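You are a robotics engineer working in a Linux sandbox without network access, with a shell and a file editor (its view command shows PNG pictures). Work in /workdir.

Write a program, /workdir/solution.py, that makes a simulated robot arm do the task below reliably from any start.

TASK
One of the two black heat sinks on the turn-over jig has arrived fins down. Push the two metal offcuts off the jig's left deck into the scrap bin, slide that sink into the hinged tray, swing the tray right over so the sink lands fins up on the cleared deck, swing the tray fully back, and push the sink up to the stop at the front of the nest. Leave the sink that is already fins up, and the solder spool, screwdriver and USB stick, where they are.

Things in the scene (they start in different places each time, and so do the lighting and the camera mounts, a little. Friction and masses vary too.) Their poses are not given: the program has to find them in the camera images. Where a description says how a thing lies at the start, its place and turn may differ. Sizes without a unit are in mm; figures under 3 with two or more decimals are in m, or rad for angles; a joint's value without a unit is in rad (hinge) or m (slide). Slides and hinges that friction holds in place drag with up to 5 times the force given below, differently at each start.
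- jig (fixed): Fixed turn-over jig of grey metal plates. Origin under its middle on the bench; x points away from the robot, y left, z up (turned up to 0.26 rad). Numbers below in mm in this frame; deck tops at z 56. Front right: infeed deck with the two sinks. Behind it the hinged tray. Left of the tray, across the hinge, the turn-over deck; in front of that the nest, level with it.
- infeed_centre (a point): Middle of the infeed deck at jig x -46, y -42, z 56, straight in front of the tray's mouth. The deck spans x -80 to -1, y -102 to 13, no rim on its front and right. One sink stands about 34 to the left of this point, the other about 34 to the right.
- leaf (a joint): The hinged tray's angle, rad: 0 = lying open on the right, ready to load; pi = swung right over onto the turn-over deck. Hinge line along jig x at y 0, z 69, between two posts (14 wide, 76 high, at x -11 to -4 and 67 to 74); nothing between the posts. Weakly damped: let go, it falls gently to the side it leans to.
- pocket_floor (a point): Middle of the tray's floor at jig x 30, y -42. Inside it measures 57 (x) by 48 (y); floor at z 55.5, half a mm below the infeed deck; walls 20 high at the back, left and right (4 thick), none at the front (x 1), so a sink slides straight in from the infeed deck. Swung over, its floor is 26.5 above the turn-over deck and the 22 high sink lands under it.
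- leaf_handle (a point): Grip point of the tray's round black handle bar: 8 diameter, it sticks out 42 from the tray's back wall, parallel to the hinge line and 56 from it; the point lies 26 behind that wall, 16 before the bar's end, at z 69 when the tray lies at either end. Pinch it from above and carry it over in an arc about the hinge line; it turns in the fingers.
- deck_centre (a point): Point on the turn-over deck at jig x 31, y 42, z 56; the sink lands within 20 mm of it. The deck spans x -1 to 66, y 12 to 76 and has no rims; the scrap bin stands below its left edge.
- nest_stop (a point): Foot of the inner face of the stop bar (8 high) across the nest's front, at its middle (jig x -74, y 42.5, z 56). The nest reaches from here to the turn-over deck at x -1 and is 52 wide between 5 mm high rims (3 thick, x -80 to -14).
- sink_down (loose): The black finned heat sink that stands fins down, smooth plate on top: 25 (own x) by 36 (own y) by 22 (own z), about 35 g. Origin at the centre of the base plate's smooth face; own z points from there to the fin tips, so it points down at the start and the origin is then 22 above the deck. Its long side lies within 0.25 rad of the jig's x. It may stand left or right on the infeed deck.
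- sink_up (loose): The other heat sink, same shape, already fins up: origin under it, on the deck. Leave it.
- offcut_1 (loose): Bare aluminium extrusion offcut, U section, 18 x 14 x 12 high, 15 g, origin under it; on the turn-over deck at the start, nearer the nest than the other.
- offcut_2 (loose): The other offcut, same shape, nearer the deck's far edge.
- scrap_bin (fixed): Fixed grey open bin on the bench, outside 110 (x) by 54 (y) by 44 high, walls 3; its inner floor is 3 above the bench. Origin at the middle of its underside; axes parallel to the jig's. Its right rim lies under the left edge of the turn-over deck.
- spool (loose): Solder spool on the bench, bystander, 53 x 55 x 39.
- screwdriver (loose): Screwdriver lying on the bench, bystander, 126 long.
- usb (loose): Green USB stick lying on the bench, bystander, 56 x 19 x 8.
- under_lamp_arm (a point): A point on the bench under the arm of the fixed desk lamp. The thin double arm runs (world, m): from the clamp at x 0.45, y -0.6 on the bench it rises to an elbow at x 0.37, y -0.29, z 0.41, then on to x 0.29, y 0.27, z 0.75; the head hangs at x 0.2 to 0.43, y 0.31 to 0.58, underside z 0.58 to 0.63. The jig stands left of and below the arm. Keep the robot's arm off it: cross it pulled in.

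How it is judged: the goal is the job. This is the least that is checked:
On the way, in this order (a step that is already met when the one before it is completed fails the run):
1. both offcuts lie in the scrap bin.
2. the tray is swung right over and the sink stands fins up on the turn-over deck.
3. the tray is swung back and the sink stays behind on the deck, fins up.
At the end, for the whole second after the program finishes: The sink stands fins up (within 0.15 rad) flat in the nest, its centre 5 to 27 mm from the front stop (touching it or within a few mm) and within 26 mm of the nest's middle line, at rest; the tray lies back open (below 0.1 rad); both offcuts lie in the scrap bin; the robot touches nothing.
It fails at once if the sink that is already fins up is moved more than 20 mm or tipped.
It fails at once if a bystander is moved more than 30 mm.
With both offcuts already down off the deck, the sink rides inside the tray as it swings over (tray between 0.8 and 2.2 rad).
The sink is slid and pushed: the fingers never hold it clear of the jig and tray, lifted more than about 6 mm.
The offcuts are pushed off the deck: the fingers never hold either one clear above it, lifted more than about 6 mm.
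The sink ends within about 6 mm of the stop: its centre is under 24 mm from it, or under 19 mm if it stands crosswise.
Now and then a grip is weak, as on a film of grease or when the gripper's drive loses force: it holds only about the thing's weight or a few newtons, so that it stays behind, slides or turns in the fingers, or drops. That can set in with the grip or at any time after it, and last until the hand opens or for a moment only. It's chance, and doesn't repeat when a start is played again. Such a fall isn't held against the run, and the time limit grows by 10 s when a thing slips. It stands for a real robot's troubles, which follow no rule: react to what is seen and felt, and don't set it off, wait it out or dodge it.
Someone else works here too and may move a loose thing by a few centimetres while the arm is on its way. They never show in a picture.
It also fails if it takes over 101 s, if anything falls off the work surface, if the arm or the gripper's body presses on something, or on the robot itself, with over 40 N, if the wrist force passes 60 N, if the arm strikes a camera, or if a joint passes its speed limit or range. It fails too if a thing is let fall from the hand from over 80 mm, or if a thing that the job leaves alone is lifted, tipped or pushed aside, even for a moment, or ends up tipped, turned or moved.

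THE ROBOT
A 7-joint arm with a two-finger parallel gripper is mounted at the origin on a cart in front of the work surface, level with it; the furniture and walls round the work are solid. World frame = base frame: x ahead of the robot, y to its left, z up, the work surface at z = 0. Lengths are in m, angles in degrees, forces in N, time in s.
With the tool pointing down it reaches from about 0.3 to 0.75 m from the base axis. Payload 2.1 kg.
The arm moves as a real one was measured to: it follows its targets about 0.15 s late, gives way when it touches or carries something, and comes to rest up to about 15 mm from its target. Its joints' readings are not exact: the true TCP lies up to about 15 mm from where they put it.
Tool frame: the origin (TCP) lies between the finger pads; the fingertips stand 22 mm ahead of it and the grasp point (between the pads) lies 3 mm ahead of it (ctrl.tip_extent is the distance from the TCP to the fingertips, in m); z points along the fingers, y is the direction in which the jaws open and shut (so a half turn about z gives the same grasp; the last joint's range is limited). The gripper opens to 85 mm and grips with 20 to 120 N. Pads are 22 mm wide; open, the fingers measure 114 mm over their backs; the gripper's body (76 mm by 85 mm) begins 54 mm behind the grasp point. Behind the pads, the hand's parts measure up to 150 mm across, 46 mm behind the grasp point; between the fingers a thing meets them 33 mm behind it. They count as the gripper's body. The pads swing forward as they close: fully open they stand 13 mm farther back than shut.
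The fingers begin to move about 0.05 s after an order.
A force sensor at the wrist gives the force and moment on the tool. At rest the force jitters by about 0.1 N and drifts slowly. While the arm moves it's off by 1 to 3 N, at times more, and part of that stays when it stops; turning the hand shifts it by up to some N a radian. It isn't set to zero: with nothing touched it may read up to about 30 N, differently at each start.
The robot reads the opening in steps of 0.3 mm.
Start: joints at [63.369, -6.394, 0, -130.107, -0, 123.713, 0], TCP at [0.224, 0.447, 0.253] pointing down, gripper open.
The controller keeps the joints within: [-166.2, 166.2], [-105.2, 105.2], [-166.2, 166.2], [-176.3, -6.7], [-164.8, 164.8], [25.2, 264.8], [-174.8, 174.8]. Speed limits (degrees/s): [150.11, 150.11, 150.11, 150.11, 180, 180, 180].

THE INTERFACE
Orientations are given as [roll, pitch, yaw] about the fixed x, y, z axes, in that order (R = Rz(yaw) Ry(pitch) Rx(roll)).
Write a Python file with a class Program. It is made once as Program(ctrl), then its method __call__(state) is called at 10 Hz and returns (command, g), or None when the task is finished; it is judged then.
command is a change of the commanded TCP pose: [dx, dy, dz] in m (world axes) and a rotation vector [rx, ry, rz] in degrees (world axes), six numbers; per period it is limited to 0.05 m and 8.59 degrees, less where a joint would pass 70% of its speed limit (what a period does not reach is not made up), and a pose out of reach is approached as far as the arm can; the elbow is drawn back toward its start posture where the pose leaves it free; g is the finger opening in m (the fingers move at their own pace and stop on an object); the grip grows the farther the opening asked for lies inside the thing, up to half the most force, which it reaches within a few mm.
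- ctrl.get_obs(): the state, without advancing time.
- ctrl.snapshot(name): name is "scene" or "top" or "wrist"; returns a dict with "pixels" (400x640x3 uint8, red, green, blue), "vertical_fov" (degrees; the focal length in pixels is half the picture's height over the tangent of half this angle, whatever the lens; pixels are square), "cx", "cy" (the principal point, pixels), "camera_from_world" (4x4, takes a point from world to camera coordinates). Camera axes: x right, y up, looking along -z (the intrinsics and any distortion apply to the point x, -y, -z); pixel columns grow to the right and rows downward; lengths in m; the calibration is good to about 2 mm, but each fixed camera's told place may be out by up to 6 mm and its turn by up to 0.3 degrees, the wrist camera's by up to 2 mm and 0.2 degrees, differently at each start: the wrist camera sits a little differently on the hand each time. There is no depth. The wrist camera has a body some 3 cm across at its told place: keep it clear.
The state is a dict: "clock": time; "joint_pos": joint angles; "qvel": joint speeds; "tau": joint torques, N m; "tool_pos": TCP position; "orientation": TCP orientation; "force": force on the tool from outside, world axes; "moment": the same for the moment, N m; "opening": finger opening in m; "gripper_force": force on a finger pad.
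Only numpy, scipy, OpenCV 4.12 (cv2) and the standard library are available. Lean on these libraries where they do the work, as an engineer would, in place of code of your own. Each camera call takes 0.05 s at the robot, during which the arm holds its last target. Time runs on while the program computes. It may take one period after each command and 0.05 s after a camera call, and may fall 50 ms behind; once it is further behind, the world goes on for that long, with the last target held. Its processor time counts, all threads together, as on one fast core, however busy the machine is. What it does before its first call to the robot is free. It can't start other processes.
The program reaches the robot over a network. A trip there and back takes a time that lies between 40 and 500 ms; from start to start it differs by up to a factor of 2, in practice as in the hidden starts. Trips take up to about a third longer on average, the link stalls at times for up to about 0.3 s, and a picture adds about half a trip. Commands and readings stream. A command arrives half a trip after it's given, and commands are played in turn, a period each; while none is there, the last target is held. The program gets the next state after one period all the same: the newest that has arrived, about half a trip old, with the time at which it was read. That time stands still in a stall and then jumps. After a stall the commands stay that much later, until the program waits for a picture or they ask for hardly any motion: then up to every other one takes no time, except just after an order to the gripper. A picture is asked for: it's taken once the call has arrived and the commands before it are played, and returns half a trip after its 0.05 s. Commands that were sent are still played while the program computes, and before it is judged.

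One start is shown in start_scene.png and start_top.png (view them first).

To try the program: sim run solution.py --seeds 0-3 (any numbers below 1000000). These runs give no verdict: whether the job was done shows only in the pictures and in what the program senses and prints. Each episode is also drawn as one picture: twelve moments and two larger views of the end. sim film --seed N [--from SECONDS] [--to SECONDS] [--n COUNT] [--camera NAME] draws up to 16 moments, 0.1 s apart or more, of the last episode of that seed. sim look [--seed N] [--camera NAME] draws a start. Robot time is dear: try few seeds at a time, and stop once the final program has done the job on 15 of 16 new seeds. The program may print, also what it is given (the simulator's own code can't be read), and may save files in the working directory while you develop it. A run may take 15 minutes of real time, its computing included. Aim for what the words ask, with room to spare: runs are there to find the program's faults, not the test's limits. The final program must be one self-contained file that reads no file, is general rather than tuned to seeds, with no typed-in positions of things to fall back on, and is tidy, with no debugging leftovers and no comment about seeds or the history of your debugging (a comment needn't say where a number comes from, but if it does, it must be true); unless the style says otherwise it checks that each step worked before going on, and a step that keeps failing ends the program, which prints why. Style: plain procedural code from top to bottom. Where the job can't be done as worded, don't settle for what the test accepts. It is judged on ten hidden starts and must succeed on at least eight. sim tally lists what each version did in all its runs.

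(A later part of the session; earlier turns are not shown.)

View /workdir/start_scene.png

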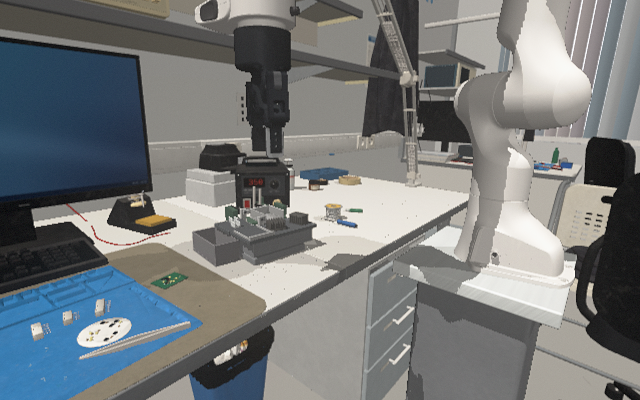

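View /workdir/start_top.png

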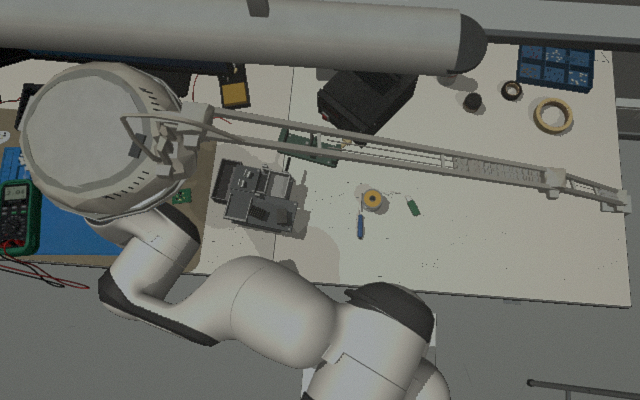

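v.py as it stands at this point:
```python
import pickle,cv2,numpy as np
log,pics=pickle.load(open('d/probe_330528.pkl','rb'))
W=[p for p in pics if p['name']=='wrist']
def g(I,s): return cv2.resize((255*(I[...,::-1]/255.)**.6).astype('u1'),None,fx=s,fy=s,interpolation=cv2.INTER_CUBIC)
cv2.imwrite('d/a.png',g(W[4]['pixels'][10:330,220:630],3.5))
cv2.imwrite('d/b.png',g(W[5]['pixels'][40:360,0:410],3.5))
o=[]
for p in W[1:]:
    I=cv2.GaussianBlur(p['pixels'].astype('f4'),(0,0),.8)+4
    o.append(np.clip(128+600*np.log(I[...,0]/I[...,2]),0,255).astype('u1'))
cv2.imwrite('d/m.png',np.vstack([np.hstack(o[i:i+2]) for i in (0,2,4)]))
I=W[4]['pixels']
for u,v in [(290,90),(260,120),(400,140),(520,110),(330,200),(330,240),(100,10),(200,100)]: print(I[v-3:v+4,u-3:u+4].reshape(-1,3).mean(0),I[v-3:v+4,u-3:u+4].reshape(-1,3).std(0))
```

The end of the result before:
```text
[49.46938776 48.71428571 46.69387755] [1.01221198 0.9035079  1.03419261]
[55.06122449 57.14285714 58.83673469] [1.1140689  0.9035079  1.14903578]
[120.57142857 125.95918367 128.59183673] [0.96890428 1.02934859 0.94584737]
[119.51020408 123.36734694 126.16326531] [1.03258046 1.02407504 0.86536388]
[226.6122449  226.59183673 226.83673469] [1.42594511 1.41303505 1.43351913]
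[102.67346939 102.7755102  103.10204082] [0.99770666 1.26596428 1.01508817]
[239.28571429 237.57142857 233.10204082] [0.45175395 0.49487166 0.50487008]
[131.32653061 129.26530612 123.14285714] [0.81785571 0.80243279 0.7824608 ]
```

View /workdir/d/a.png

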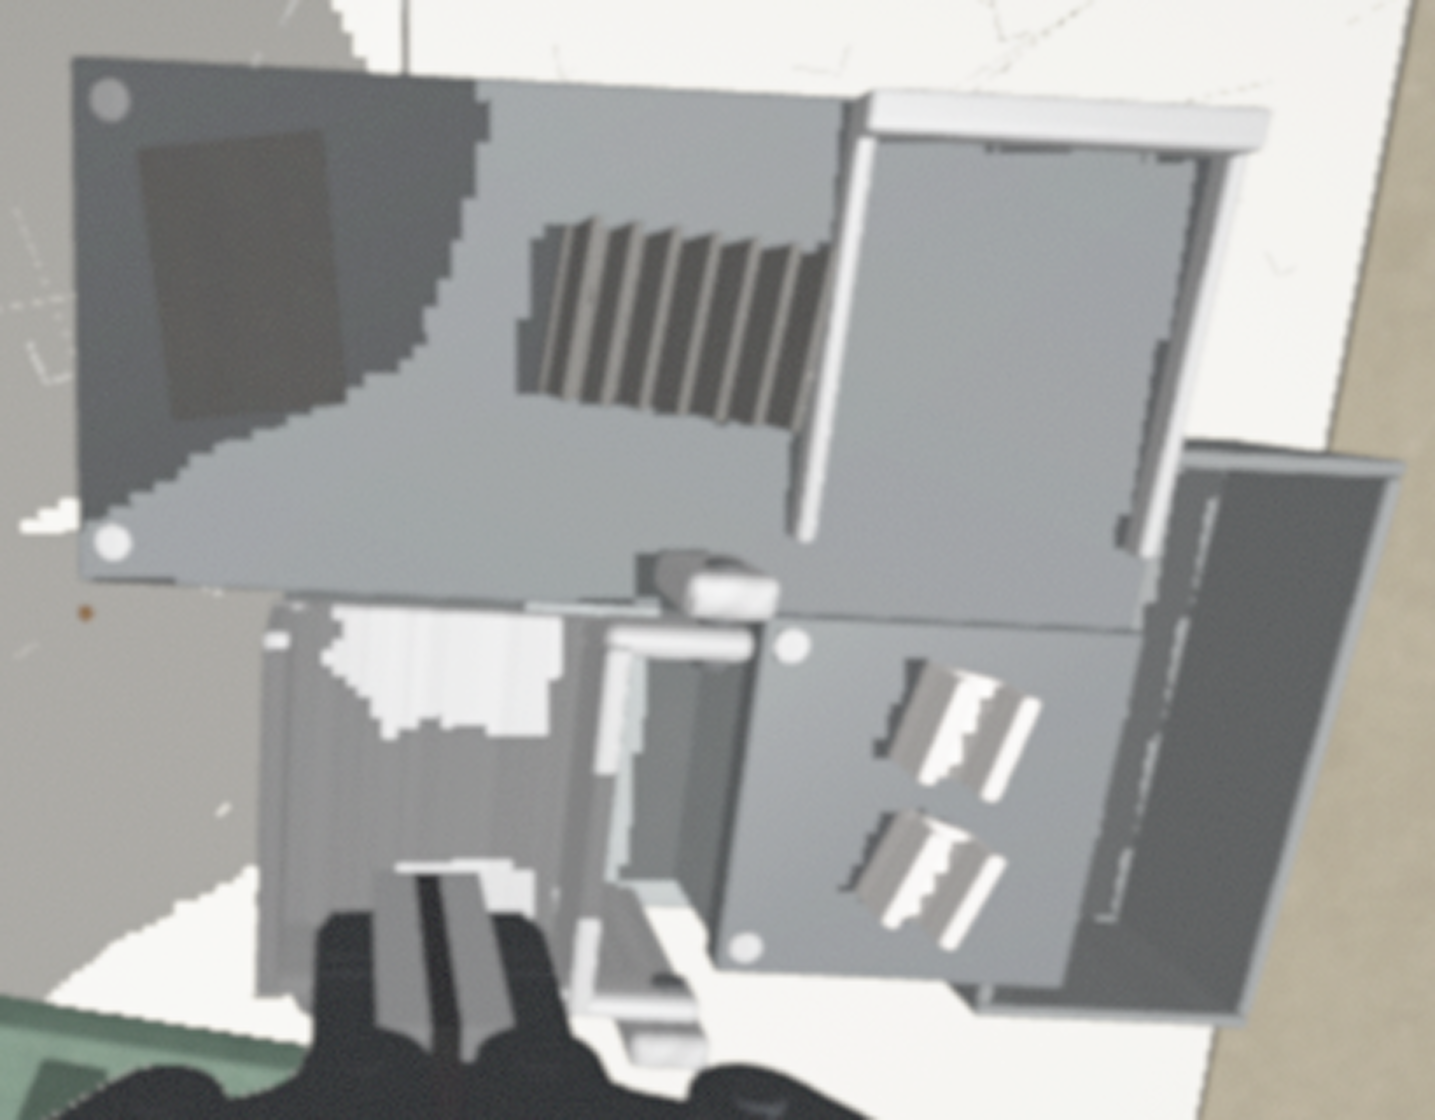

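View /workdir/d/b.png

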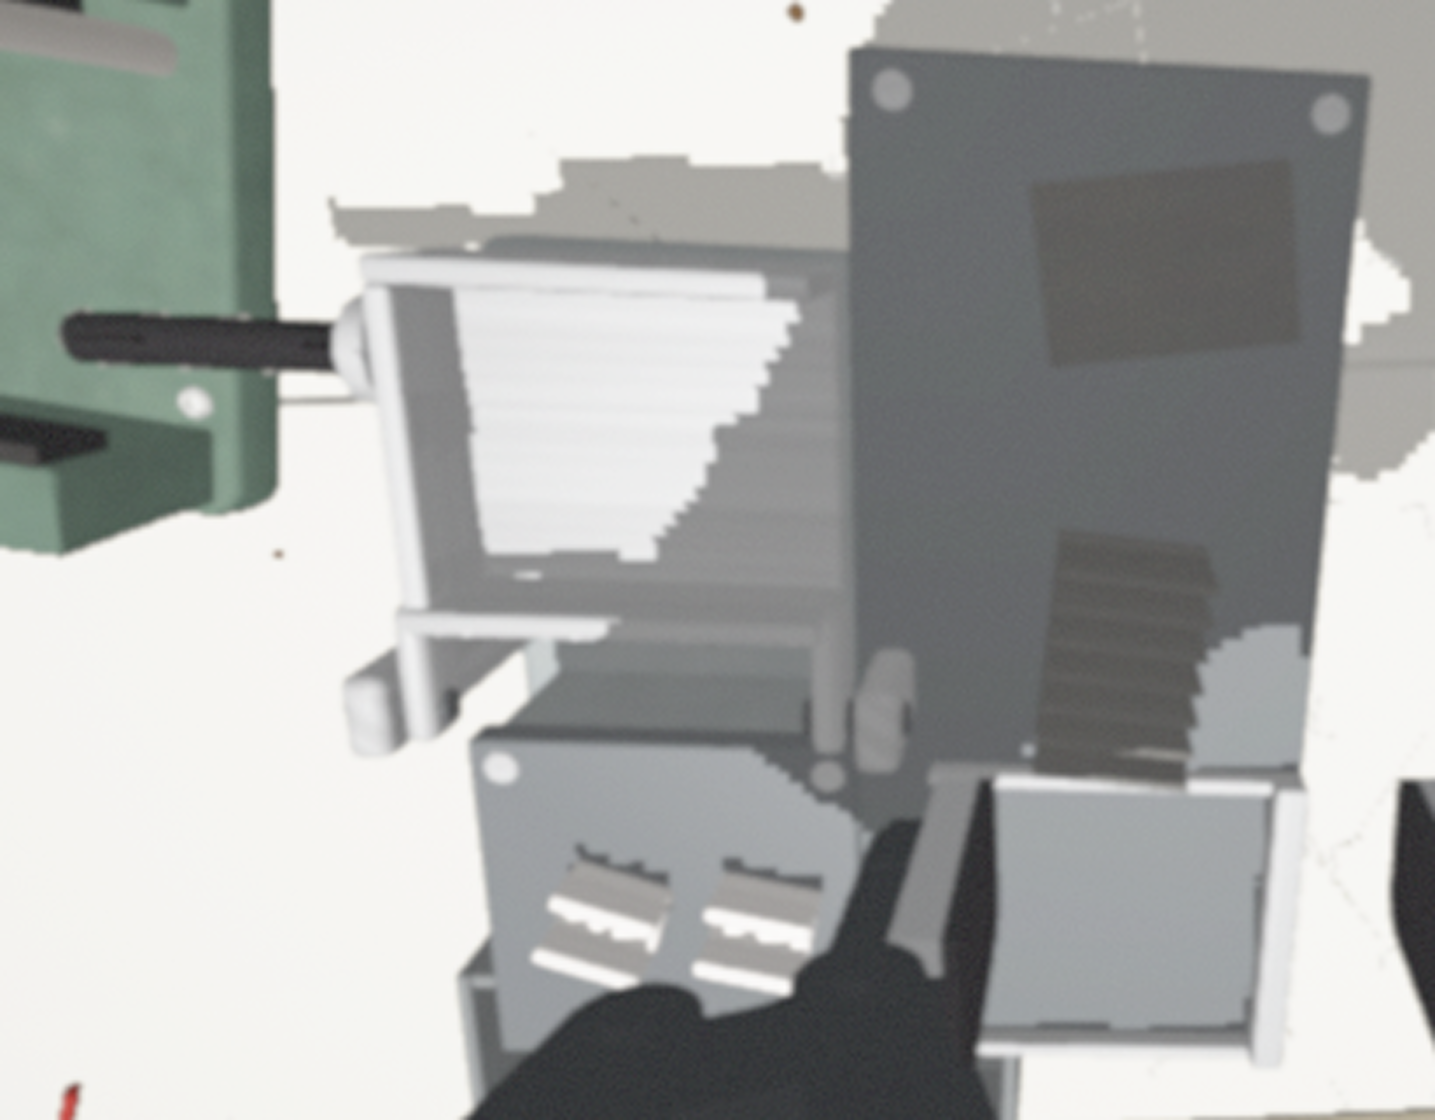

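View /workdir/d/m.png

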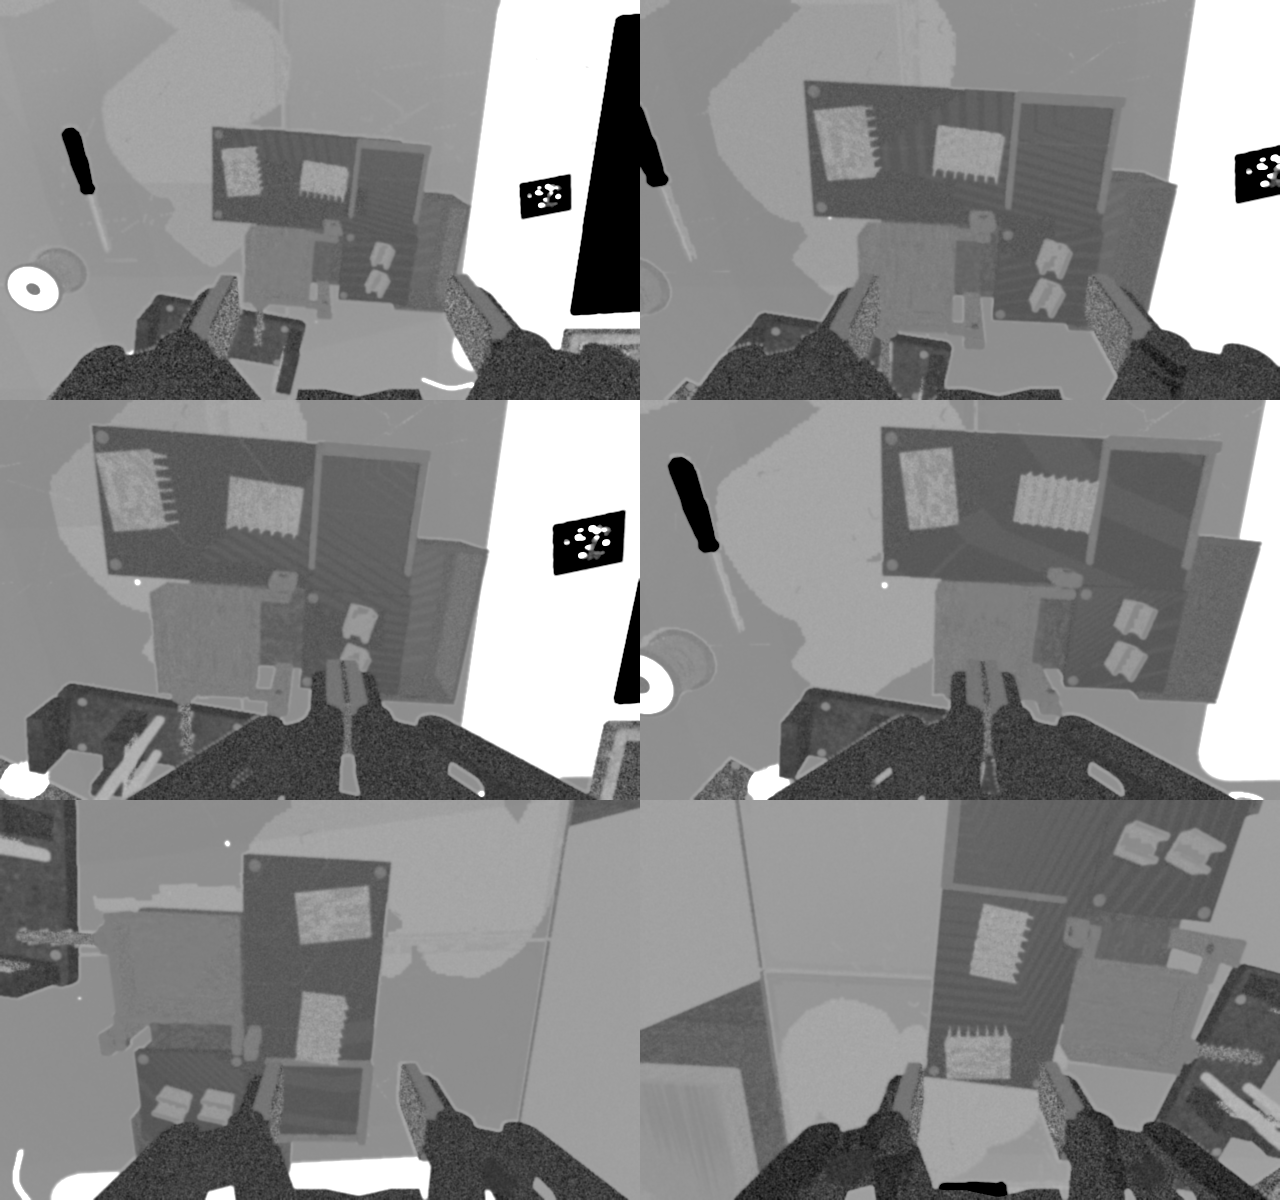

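```bash
cd /workdir; for s in 1 2 3 4 5 6 7 8 9 10 11 12; do f=$(sim look --seed $s --camera wrist | awk '{print $2}'); cp $f d/w$s.png; done
cat > v.py <<'E'
import pickle,cv2,numpy as np
from scipy.optimize import least_squares
from scipy.spatial.transform import Rotation as Ro
np.set_printoptions(precision=2,suppress=True)
o=[]
for s in range(1,13):
    J=cv2.imread(f'd/w{s}.png')[:320,:220]
    I=cv2.GaussianBlur(J.astype('f4'),(0,0),.8)+4
    o.append(np.hstack([J,cv2.cvtColor(np.clip(128+600*np.log(I[...,2]/I[...,0]),0,255).astype('u1'),8)]))
cv2.imwrite('d/m.png',np.vstack([np.hstack(o[i:i+4]) for i in (0,4,8)]))
log,pics=pickle.load(open('d/probe_330528.pkl','rb'))
W=[p for p in pics if p['name']=='wrist']
def K(p):
    f=200/np.tan(np.radians(p['vertical_fov']/2)); return f
def back(p,uv,z):
    T=np.linalg.inv(p['camera_from_world']);d=T[:3,:3]@[(uv[0]-p['cx'])/K(p),-(uv[1]-p['cy'])/K(p),-1];c=T[:3,3]*1e3
    return c+d*(z-c[2])/d[2]
A=lambda u,v:((u+.5)/3.5-.5+220,(v+.5)/3.5-.5+10)
B=lambda u,v:((u+.5)/3.5-.5,(v+.5)/3.5-.5+40)
for n,a,b,z in [('FR',(72,57),(1370,77),56),('RR',(80,577),(850,47),56),('s1',(110,100),(1330,113),56.5),('s2',(113,542),(892,90),56.5),('s3',(792,646),(828,776),56.5),('s4',(745,947),(501,768),56.5),('TR',(720,968),(472,742),56)]:
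    print(n,back(W[4],A(*a),z),back(W[5],B(*b),z))
I=cv2.GaussianBlur(pics[0]['pixels'].astype('f4'),(0,0),.8)+4
c=cv2.cvtColor(np.clip(128+600*np.log(I[...,0]/I[...,2]),0,255).astype('u1'),8)
cv2.imwrite('d/a.png',cv2.resize(np.hstack([pics[0]['pixels'][110:270,170:370,::-1],c[110:270,170:370]]),None,fx=4,fy=4))
E
python3 v.py
```

View /workdir/d/m.png

View /workdir/d/a.png

```text
FR [339.21 201.86  56.  ] [338.59 205.17  56.  ]
RR [418.31 196.69  56.  ] [418.08 200.03  56.  ]
s1 [345.22 207.22  56.5 ] [344.67 210.33  56.5 ]
s2 [412.32 202.81  56.5 ] [412.05 206.24  56.5 ]
s3 [431.43 316.97  56.5 ] [431.31 321.19  56.5 ]
s4 [488.7  313.64  56.5 ] [489.35 318.36  56.5 ]
TR [493.32 309.56  56.  ] [493.92 313.43  56.  ]
```

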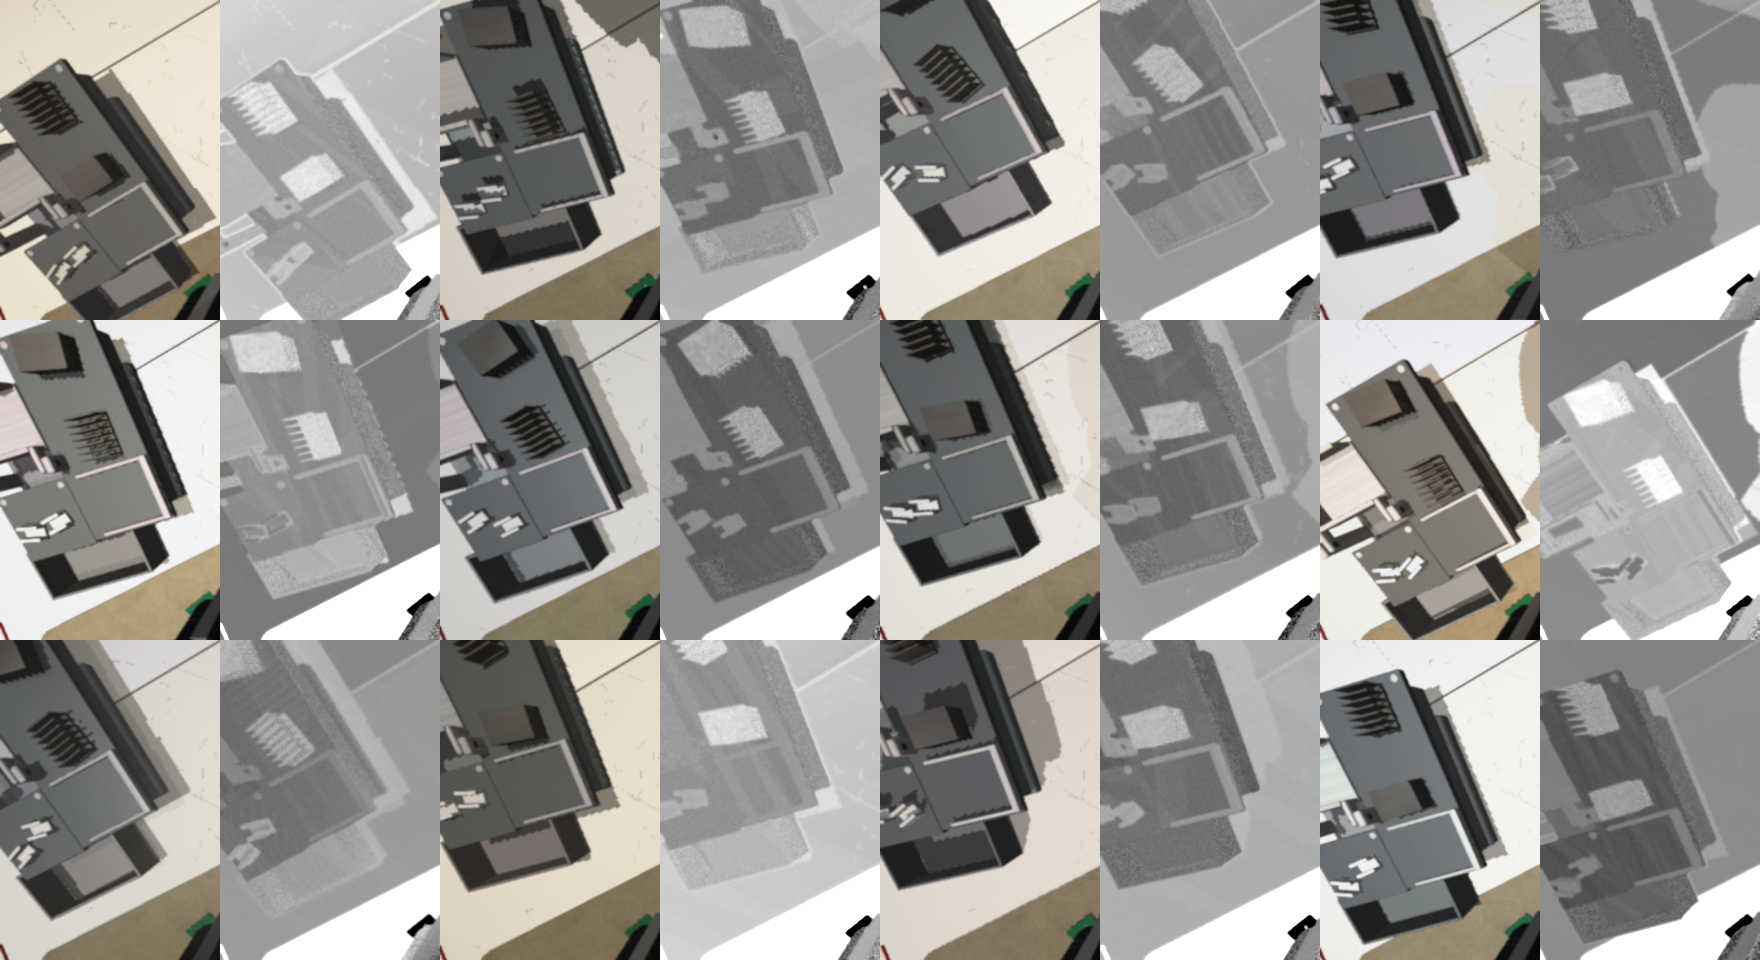

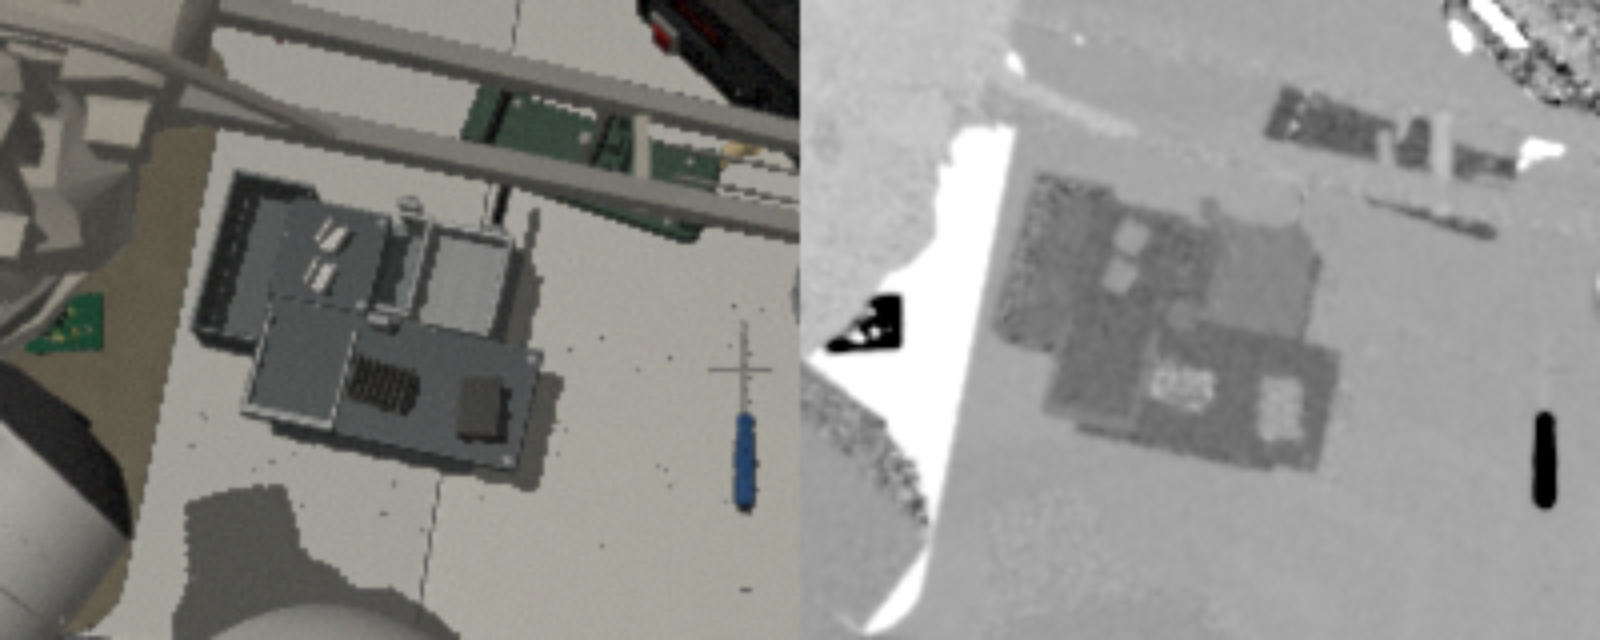

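```bash
cd /workdir; cat > part1.py <<'E'
"""Turn the fins-down heat sink over on the jig and push it into the nest.

Lengths are in mm and angles in rad. Places are in the jig's frame unless named otherwise.
The jig's pose (x, y, z, yaw) is measured anew in the wrist pictures, which cancels the
error of the joint readings. The steps are generators that yield one command per period.
"""
import itertools
from types import SimpleNamespace

import cv2
import numpy as np
from scipy.ndimage import map_coordinates
from scipy.optimize import least_squares, minimize
from scipy.spatial.transform import Rotation

# ---------------------------------------------------------------- shapes

DECK = 56.0
SINK = (36.0, 25.0, 22.0)
OFFCUT = (18.0, 14.0, 12.0)
FIN_PITCH = 5.75
HINGE_Z, HANDLE_X, HANDLE_RADIUS = 69.0, 88.0, 56.0
STOP_X, NEST_Y = -74.0, 42.5
PAD_WIDTH, PAD_THICKNESS = 22.0, 7.5

# Boxes, as their ranges in x, y and z.
INFEED = ((-80, -1), (-102, 13), (56, 56))
NEST = ((-80, -1), (13, 71.5), (56, 56))
TURN_DECK = ((-1, 66), (14, 76), (56, 56))
TRAY = ((1, 62), (-70, -14), (55, 75.5))
TRAY_WALLS = [((1, 62), (-70, -66), (55, 75.5)), ((1, 62), (-18, -14), (55, 75.5)),
              ((1, 5), (-14, 5), (64, 75.5))]
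POSTS = [((-11, -4), (-7, 7), (56, 76)), ((67, 74), (-7, 7), (56, 76))]
RIMS = [((-80, -14), (13.5, 16.5), (56, 61)), ((-80, -14), (68.5, 71.5), (56, 61))]
STOP = ((-80, -74), (13, 72), (56, 64))
BIN = ((-24, 86), (73, 127), (0, 44))
SCREWS = [(-74, -96), (-7, -96), (4, 18), (61, 18)]


def frame(x, y, z, yaw):
    T = np.eye(4)
    T[:2, :2] = [[np.cos(yaw), -np.sin(yaw)], [np.sin(yaw), np.cos(yaw)]]
    T[:3, 3] = x, y, z
    return T


def transform(T, points):
    return np.asarray(points, float) @ T[:3, :3].T + T[:3, 3]


def project(P, points):
    p = transform(P, points)
    return p[..., :2] / p[..., 2:]


def wrap(angle, period=np.pi):
    return (angle + period / 2) % period - period / 2


def corners(box):
    return np.array(list(itertools.product(*box)), float)


def thing_corners(pose, size):
    """Corners of a box of this size standing on the decks at pose (x, y, yaw)."""
    box = ((-size[0] / 2, size[0] / 2), (-size[1] / 2, size[1] / 2), (0, size[2]))
    return transform(frame(pose[0], pose[1], DECK, pose[2]), corners(box))


def edge(start, end, bright_side, spacing=3.0):
    """Rows of (point, direction along the edge, direction to its brighter side)."""
    along = np.subtract(end, start)
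    length = np.linalg.norm(along)
    return [np.r_[p, along / length, bright_side] for p in np.linspace(start, end, int(length / spacing) + 1)]


def jig_edges():
    rows = edge((-80, -100, 56), (-80, 8, 56), (-1, 0, 0))
    rows += edge((-78, -102, 56), (-3, -102, 56), (0, -1, 0), 2)
    rows += edge((-1, -100, 56), (-1, -80, 56), (1, 0, 0))
    rows += edge((66, 18, 56), (66, 56, 56), (1, 0, 0), 2)
    for _, (right, left), (_, top) in RIMS:
        rows += edge((-70, right, top), (-17, right, top), (0, -1, 0), 4)
        rows += edge((-70, left, top), (-17, left, top), (0, 1, 0), 4)
    for (x, y), a in itertools.product(SCREWS, np.arange(16) * np.pi / 8):
        c, s = np.cos(a), np.sin(a)
        rows.append([x + 3 * c, y + 3 * s, 56.5, -s, c, 0, -c, -s, 0])
    return np.array(rows)


def pad_edges():
    """Outline of the inner faces of the fully open pads, in the tool's frame."""
    rows = []
    for y in (-42.7, 42.7):
        rows += edge((-9, y, 9), (9, y, 9), (0, 0, 1), 1)
        rows += edge((11, y, 7), (11, y, -7), (1, 0, 0), 1)
    return np.array(rows)


# ---------------------------------------------------------------- vision

def make_view(shot):
    """Projection from the world, log brightness, and log red/blue, which shadows hardly change."""
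    rgb = shot["pixels"].astype(np.float32)
    f = rgb.shape[0] / 2 / np.tan(np.radians(shot["vertical_fov"]) / 2)
    K = np.array([[f, 0, -shot["cx"]], [0, -f, -shot["cy"]], [0, 0, -1]])
    smooth = cv2.GaussianBlur(rgb, (0, 0), 0.8) + 1
    return SimpleNamespace(P=K @ (np.array(shot["camera_from_world"])[:3] * [1, 1, 1, 1000]),
                           light=np.log(rgb.mean(2) + 4), hue=np.log(smooth[..., 0] / smooth[..., 2]),
                           glare=rgb.max(2) > 215, free=np.ones(rgb.shape[:2], np.uint8))


def sample(image, pixels, order=1):
    return map_coordinates(image, [pixels[..., 1], pixels[..., 0]], order=order, mode="nearest")


def paint(image, pixels, value, grow=0):
    """Fill the convex hull of the pixels, grown by a margin."""
    hull = cv2.convexHull(np.round(pixels).astype(np.int32))
    cv2.fillConvexPoly(image, hull, value)
    if grow:
        cv2.polylines(image, [hull], True, value, 2 * grow)


def mask_hand(view, tool, opening):
    """Mark the fingers, their linkage and the picture's border as not to be used."""
    tip, half = tip_extent(opening), opening / 2
    pad = corners(((-11, 11), (half, half + 8), (tip - 38, tip)))
    finger = corners(((-9, 9), (half + 5, half + 16), (tip - 38, tip - 14)))
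    link = np.r_[corners(((-16, 16), (half, half + 26), (tip - 38, tip - 38))),
                 corners(((-19, 19), (0, 75), (-50, -50)))]
    for part, side in itertools.product((pad, finger, link), (-1, 1)):
        paint(view.free, project(view.P @ tool, part * [1, side, 1]), 0, 3)
    cv2.rectangle(view.free, (0, 0), view.free.shape[::-1], 0, 8)


def tip_extent(opening):
    """Distance from the TCP to the fingertips, which swing back as the hand opens."""
    return np.interp(opening, [0, 20, 36, 50, 70, 85], [22, 21.6, 20.2, 18.2, 13.8, 9])


def slopes(image):
    """Gradient with its size saturated, so that faint and strong edges count alike."""
    image = cv2.GaussianBlur(image, (0, 0), 1.2)
    g = np.dstack(np.gradient(image))
    return (g / (np.linalg.norm(g, axis=2, keepdims=True) + 0.08)).astype(np.float32)


def search_jig(view, low, high):
    """Rough pose of the jig: match its plan to the picture, laid flat over a world rectangle."""
    cell, half = 2.5, 56
    x, y = np.meshgrid(np.arange(low[0], high[0], cell), np.arange(low[1], high[1], cell))
    pixels = project(view.P, np.dstack([x, y, np.full_like(x, DECK)]))
    seen = slopes(sample(view.light, pixels)) * sample(view.free, pixels, 0)[..., None]
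    matches = []
    for yaw in np.linspace(-0.32, 0.32, 17):
        plan = np.ones((2 * half + 1, 2 * half + 1), np.float32)
        for boxes, shade in (([INFEED, NEST, TURN_DECK, BIN], 0.0), ([TRAY, STOP] + RIMS, 0.8)):
            for box in boxes:
                paint(plan, transform(frame(0, 0, 0, yaw), corners(box))[:, :2] / cell + half, shade)
        _, score, _, at = cv2.minMaxLoc(cv2.matchTemplate(seen, slopes(plan), cv2.TM_CCORR))
        matches.append((score, *(np.add(at, half) * cell + low), DECK, yaw))
    return np.array(max(matches)[1:])


def fit_edges(view, P, edges, guess, stiffness, reaches):
    """Pose (x, y, z, yaw) that lays the edges on the picture's, and how many points then agree."""
    pose = guess
    for reach in reaches:
        M = P @ frame(*pose)
        at = project(M, edges[:, :3])
        normal = (project(M, edges[:, :3] + 0.1 * edges[:, 3:6]) - at)[:, ::-1] * [1, -1]
        bright = project(M, edges[:, :3] + 0.1 * edges[:, 6:]) - at
        normal *= (np.sign((normal * bright).sum(1)) / np.linalg.norm(normal, axis=1))[:, None]
        steps = np.arange(-reach, reach + 0.1, 0.25)
        line = at[:, None] + steps[:, None] * normal[:, None]
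        ahead, behind = (np.exp(sample(view.light, line + s * normal[:, None])) for s in (0.8, -0.8))
        peak = (ahead - behind).argmax(1)
        contrast = (ahead / behind)[np.arange(len(at)), peak]
        good = (contrast > 1.12) & (np.abs(steps[peak]) < reach) & (sample(view.free, line, 0).min(1) > 0)
        found = at + steps[peak, None] * normal

        def misfit(p):
            return ((project(P @ frame(*p), edges[good, :3]) - found[good]) * normal[good]).sum(1)

        pose = least_squares(lambda p: np.r_[misfit(p), (p - guess) * stiffness], pose,
                             loss="cauchy", f_scale=reach / 4, x_scale=[1, 1, 1, 0.01], max_nfev=15).x
    return pose, int((np.abs(misfit(pose)) < 1).sum())


def deck_evidence(view, step, shiny):
    """Per pixel: 1 where something warmer-coloured covers the decks, -1 on bare deck, 0 elsewhere."""
    deck = np.zeros_like(view.free)
    for box in (INFEED, NEST, TURN_DECK):
        paint(deck, project(view.J, corners(box)), 1)
    deck = cv2.erode(deck, np.ones((5, 5), np.uint8)) & view.free
    screws = [((x - 3, x + 3), (y - 3, y + 3), (56, 57)) for x, y in SCREWS]
    for box in [STOP] + RIMS + POSTS + TRAY_WALLS + screws:
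        paint(deck, project(view.J, corners(box)), 0, 2)
    bare = np.percentile(view.hue[deck > 0], 35)
    evidence = np.clip(2 * (view.hue - bare) / step - 1, -1, 1)
    evidence[view.glare] = 1 if shiny else -1
    return evidence * deck


def fit_box(view, evidence, size, x_range, y_range):
    """Pose (x, y, yaw) of the box whose outline holds most evidence, and its mean evidence."""
    row_sums = np.cumsum(evidence, axis=1) - evidence / 2
    shares = (np.arange(24)[:, None, None] + 0.5) / 24

    def outline(pose):
        return cv2.convexHull(project(view.J, thing_corners(pose, size)).astype(np.float32))[:, 0]

    def cost(pose):
        hull = outline(pose)
        sides = np.roll(hull, -1, axis=0) - hull
        return -sample(row_sums, hull + shares * sides).mean(0) @ sides[:, 1]

    x, y = np.meshgrid(np.arange(*x_range), np.arange(*y_range))
    flat = sample(evidence, project(view.J, np.dstack([x, y, np.full(x.shape, DECK + size[2] / 2)])))
    peak = cv2.GaussianBlur(flat, (0, 0), size[1] / 3, borderType=cv2.BORDER_CONSTANT).argmax()
    starts = [np.array([x.flat[peak], y.flat[peak], a]) for a in np.arange(4) * np.pi / 4]
    simplex = np.r_[[[0, 0, 0]], np.diag([3, 3, 0.3])]
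    best = min((minimize(cost, s, method="Nelder-Mead",
                         options=dict(initial_simplex=s + simplex, xatol=0.05, fatol=1, maxfev=100))
                for s in starts), key=lambda result: result.fun)
    return np.r_[best.x[:2], wrap(best.x[2])], -best.fun / cv2.contourArea(outline(best.x))


def find_boxes(view, evidence, size, count, x_range, y_range):
    poses = []
    for _ in range(count):
        pose, score = fit_box(view, evidence, size, x_range, y_range)
        if score < 0.2:
            break
        poses.append(pose)
        paint(evidence, project(view.J, thing_corners(pose, size)), 0, 2)
    return poses


def find_sinks(view, count, x_range, y_range):
    return find_boxes(view, deck_evidence(view, 0.11, False), SINK, count, x_range, y_range)


def find_offcuts(view, sinks):
    evidence = deck_evidence(view, 0.07, True)
    for sink in sinks:
        paint(evidence, project(view.J, thing_corners(sink, SINK)), 0, 3)
    return find_boxes(view, evidence, OFFCUT, 2, (-74, 70), (12, 80))


def ribbing(view, sink):
    """Typical contrast on the sink's top at the pitch of the fins; the smooth plate has none."""
    x, y = np.meshgrid(np.arange(-22, 23) * FIN_PITCH / 8, np.linspace(-9, 9, 24))
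    top = transform(frame(sink[0], sink[1], DECK, sink[2]), np.dstack([x, y, np.full_like(x, SINK[2])]))
    strips = sample(view.light, project(view.J, top)).reshape(3, 8, -1).mean(1)
    return np.median(np.abs(strips[:, 4:-4] - (strips[:, :-8] + strips[:, 8:]) / 2))
E
cat > v.py <<'E'
import pickle,time
from part1 import *
np.set_printoptions(precision=2,suppress=True)
log,pics=pickle.load(open('d/probe_330528.pkl','rb'))
def tool(st):
    T=np.eye(4);T[:3,:3]=Rotation.from_euler('xyz',st['orientation'],degrees=True).as_matrix();T[:3,3]=st['tool_pos']*1e3;return T
W=[p for p in pics if p['name']=='wrist']
R=[]
for s in range(12,-1,-1):
    p=dict(W[0]); 
    if s:p['pixels']=cv2.imread(f'd/w{s}.png')[...,::-1]
    v=make_view(p); m,n=fit_edges(v,v.P@tool(p['st']),pad_edges(),np.zeros(4),[.1,.1,.1,1e4],(10,4,2));print(s,m,n);R.append(m)
print(np.mean(R,0),np.std(R,0))
t=time.time();j=search_jig(make_view(pics[0]),(150,-300),(800,650));print(j,time.time()-t)
o=[]
for p in W[1:]:
    t=time.time()
    v=make_view(p);T=tool(p['st']);v.P=v.P@T@frame(*m)@np.linalg.inv(T);mask_hand(v,T,p['st']['opening']*1e3)
    g=search_jig(v,j[:2]-190,j[:2]+190)
    q,n=fit_edges(v,v.P,jig_edges(),g,[.01,.01,.01,1],(10,5,3,2));v.J=v.P@frame(*q)
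    t1=time.time()
    S=find_sinks(v,2,(-85,5),(-105,15));O=find_offcuts(v,S)
    print(g,q,round(q[3],4),n,S,[round(float(ribbing(v,s)),3) for s in S],O,round(t1-t,2),round(time.time()-t1,2))
    I=(255*(p['pixels'][...,::-1]/255)**.6).astype('u1');I[v.free==0,0]=120;I=cv2.resize(I,None,fx=1.5,fy=1.5)
    for u in project(v.J,np.vstack([jig_edges()[:,:3]]+[corners(b) for b in [BIN,STOP,TURN_DECK]+POSTS])): cv2.circle(I,tuple(np.round(u*1.5+.25).astype(int)),1,(0,0,255),-1)
    for s,z in [(s,SINK) for s in S]+[(s,OFFCUT) for s in O]: cv2.polylines(I,[cv2.convexHull(np.round(project(v.J,thing_corners(s,z))*1.5+.25).astype('i4'))],True,(0,255,0))
    o.append(I)
cv2.imwrite('d/m.png',np.vstack([np.hstack(o[i:i+2]) for i in (0,2,4)]))
E
python3 v.py
```

View /workdir/d/m.png

```text
12 [-1.49 -0.   -2.76  0.  ] 67
11 [ 0.78 -0.73 -0.98  0.  ] 67
10 [ 0.4   1.06 -0.51 -0.  ] 66
9 [-0.71 -0.98 -1.9   0.  ] 65
8 [-0.38  0.55 -2.04  0.  ] 66
7 [-0.76  0.36 -2.14  0.  ] 66
6 [-0.83 -0.78 -2.9   0.  ] 67
5 [-2.09 -0.63 -0.86  0.  ] 67
4 [-1.08 -0.22  0.17 -0.  ] 66
3 [-0.97 -0.24 -2.24 -0.  ] 66
2 [ 0.71 -0.44 -1.39  0.  ] 65
1 [-0.    1.17 -1.75 -0.  ] 66
0 [ 0.26 -0.81 -2.02 -0.  ] 65
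[-0.47 -0.13 -1.64  0.  ] [0.83 0.69 0.85 0.  ]
[410.   290.    56.    -0.04] 0.10554003715515137
[427.5  300.    56.    -0.04] [430.36 294.65  65.98  -0.03] -0.0311 30 [array([-27.3 , -78.26,   0.88]), array([-66.92, -73.7 ,  -1.52])] [0.001, 0.02] [array([36.28, 46.18,  1.24]), array([34.82, 23.68, -0.27])] 0.07 0.07
[427.5  300.    56.    -0.08] [427.11 301.17  57.86  -0.06] -0.0618 40 [array([-53.95, -80.61,  -0.57]), array([ -5.29, -65.11,  -0.1 ])] [0.001, 0.004] [array([-62.86,  53.14,   0.12]), array([31.8 , 23.6 ,  1.57])] 0.07 0.07
[425. 280.  56.   0.] [427.77 281.12  57.2   -0.06] -0.0585 17 [array([-49.98, -38.47,  -1.19])] [0.017] [array([-52.9 ,  11.25,   1.47]), array([-3.52, 54.9 ,  0.16])] 0.07 0.06
[425. 305.  56.   0.] [426.2  307.25  56.05   0.01] 0.0095 8 [array([ -2.95, -88.22,  -0.08]), array([-54.48, -83.55,  -1.54])] [0.002, 0.032] [array([-60.41,  38.77,  -0.4 ]), array([40.09, 57.87, -0.21])] 0.07 0.07
[427.5 312.5  56.    0. ] [436.43 307.06  60.7   -0.06] -0.0639 32 [] [] [array([46.09, 16.43, -0.51]), array([-81.36,  -8.46,   1.53])] 0.07 0.05
[427.5  300.    56.    -0.04] [427.88 298.7   54.7   -0.06] -0.0592 37 [array([-52.82, -67.53,  -0.61])] [0.001] [array([33.63, 25.41,  1.33]), array([33.41, 45.14,  1.54])] 0.07 0.06
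```

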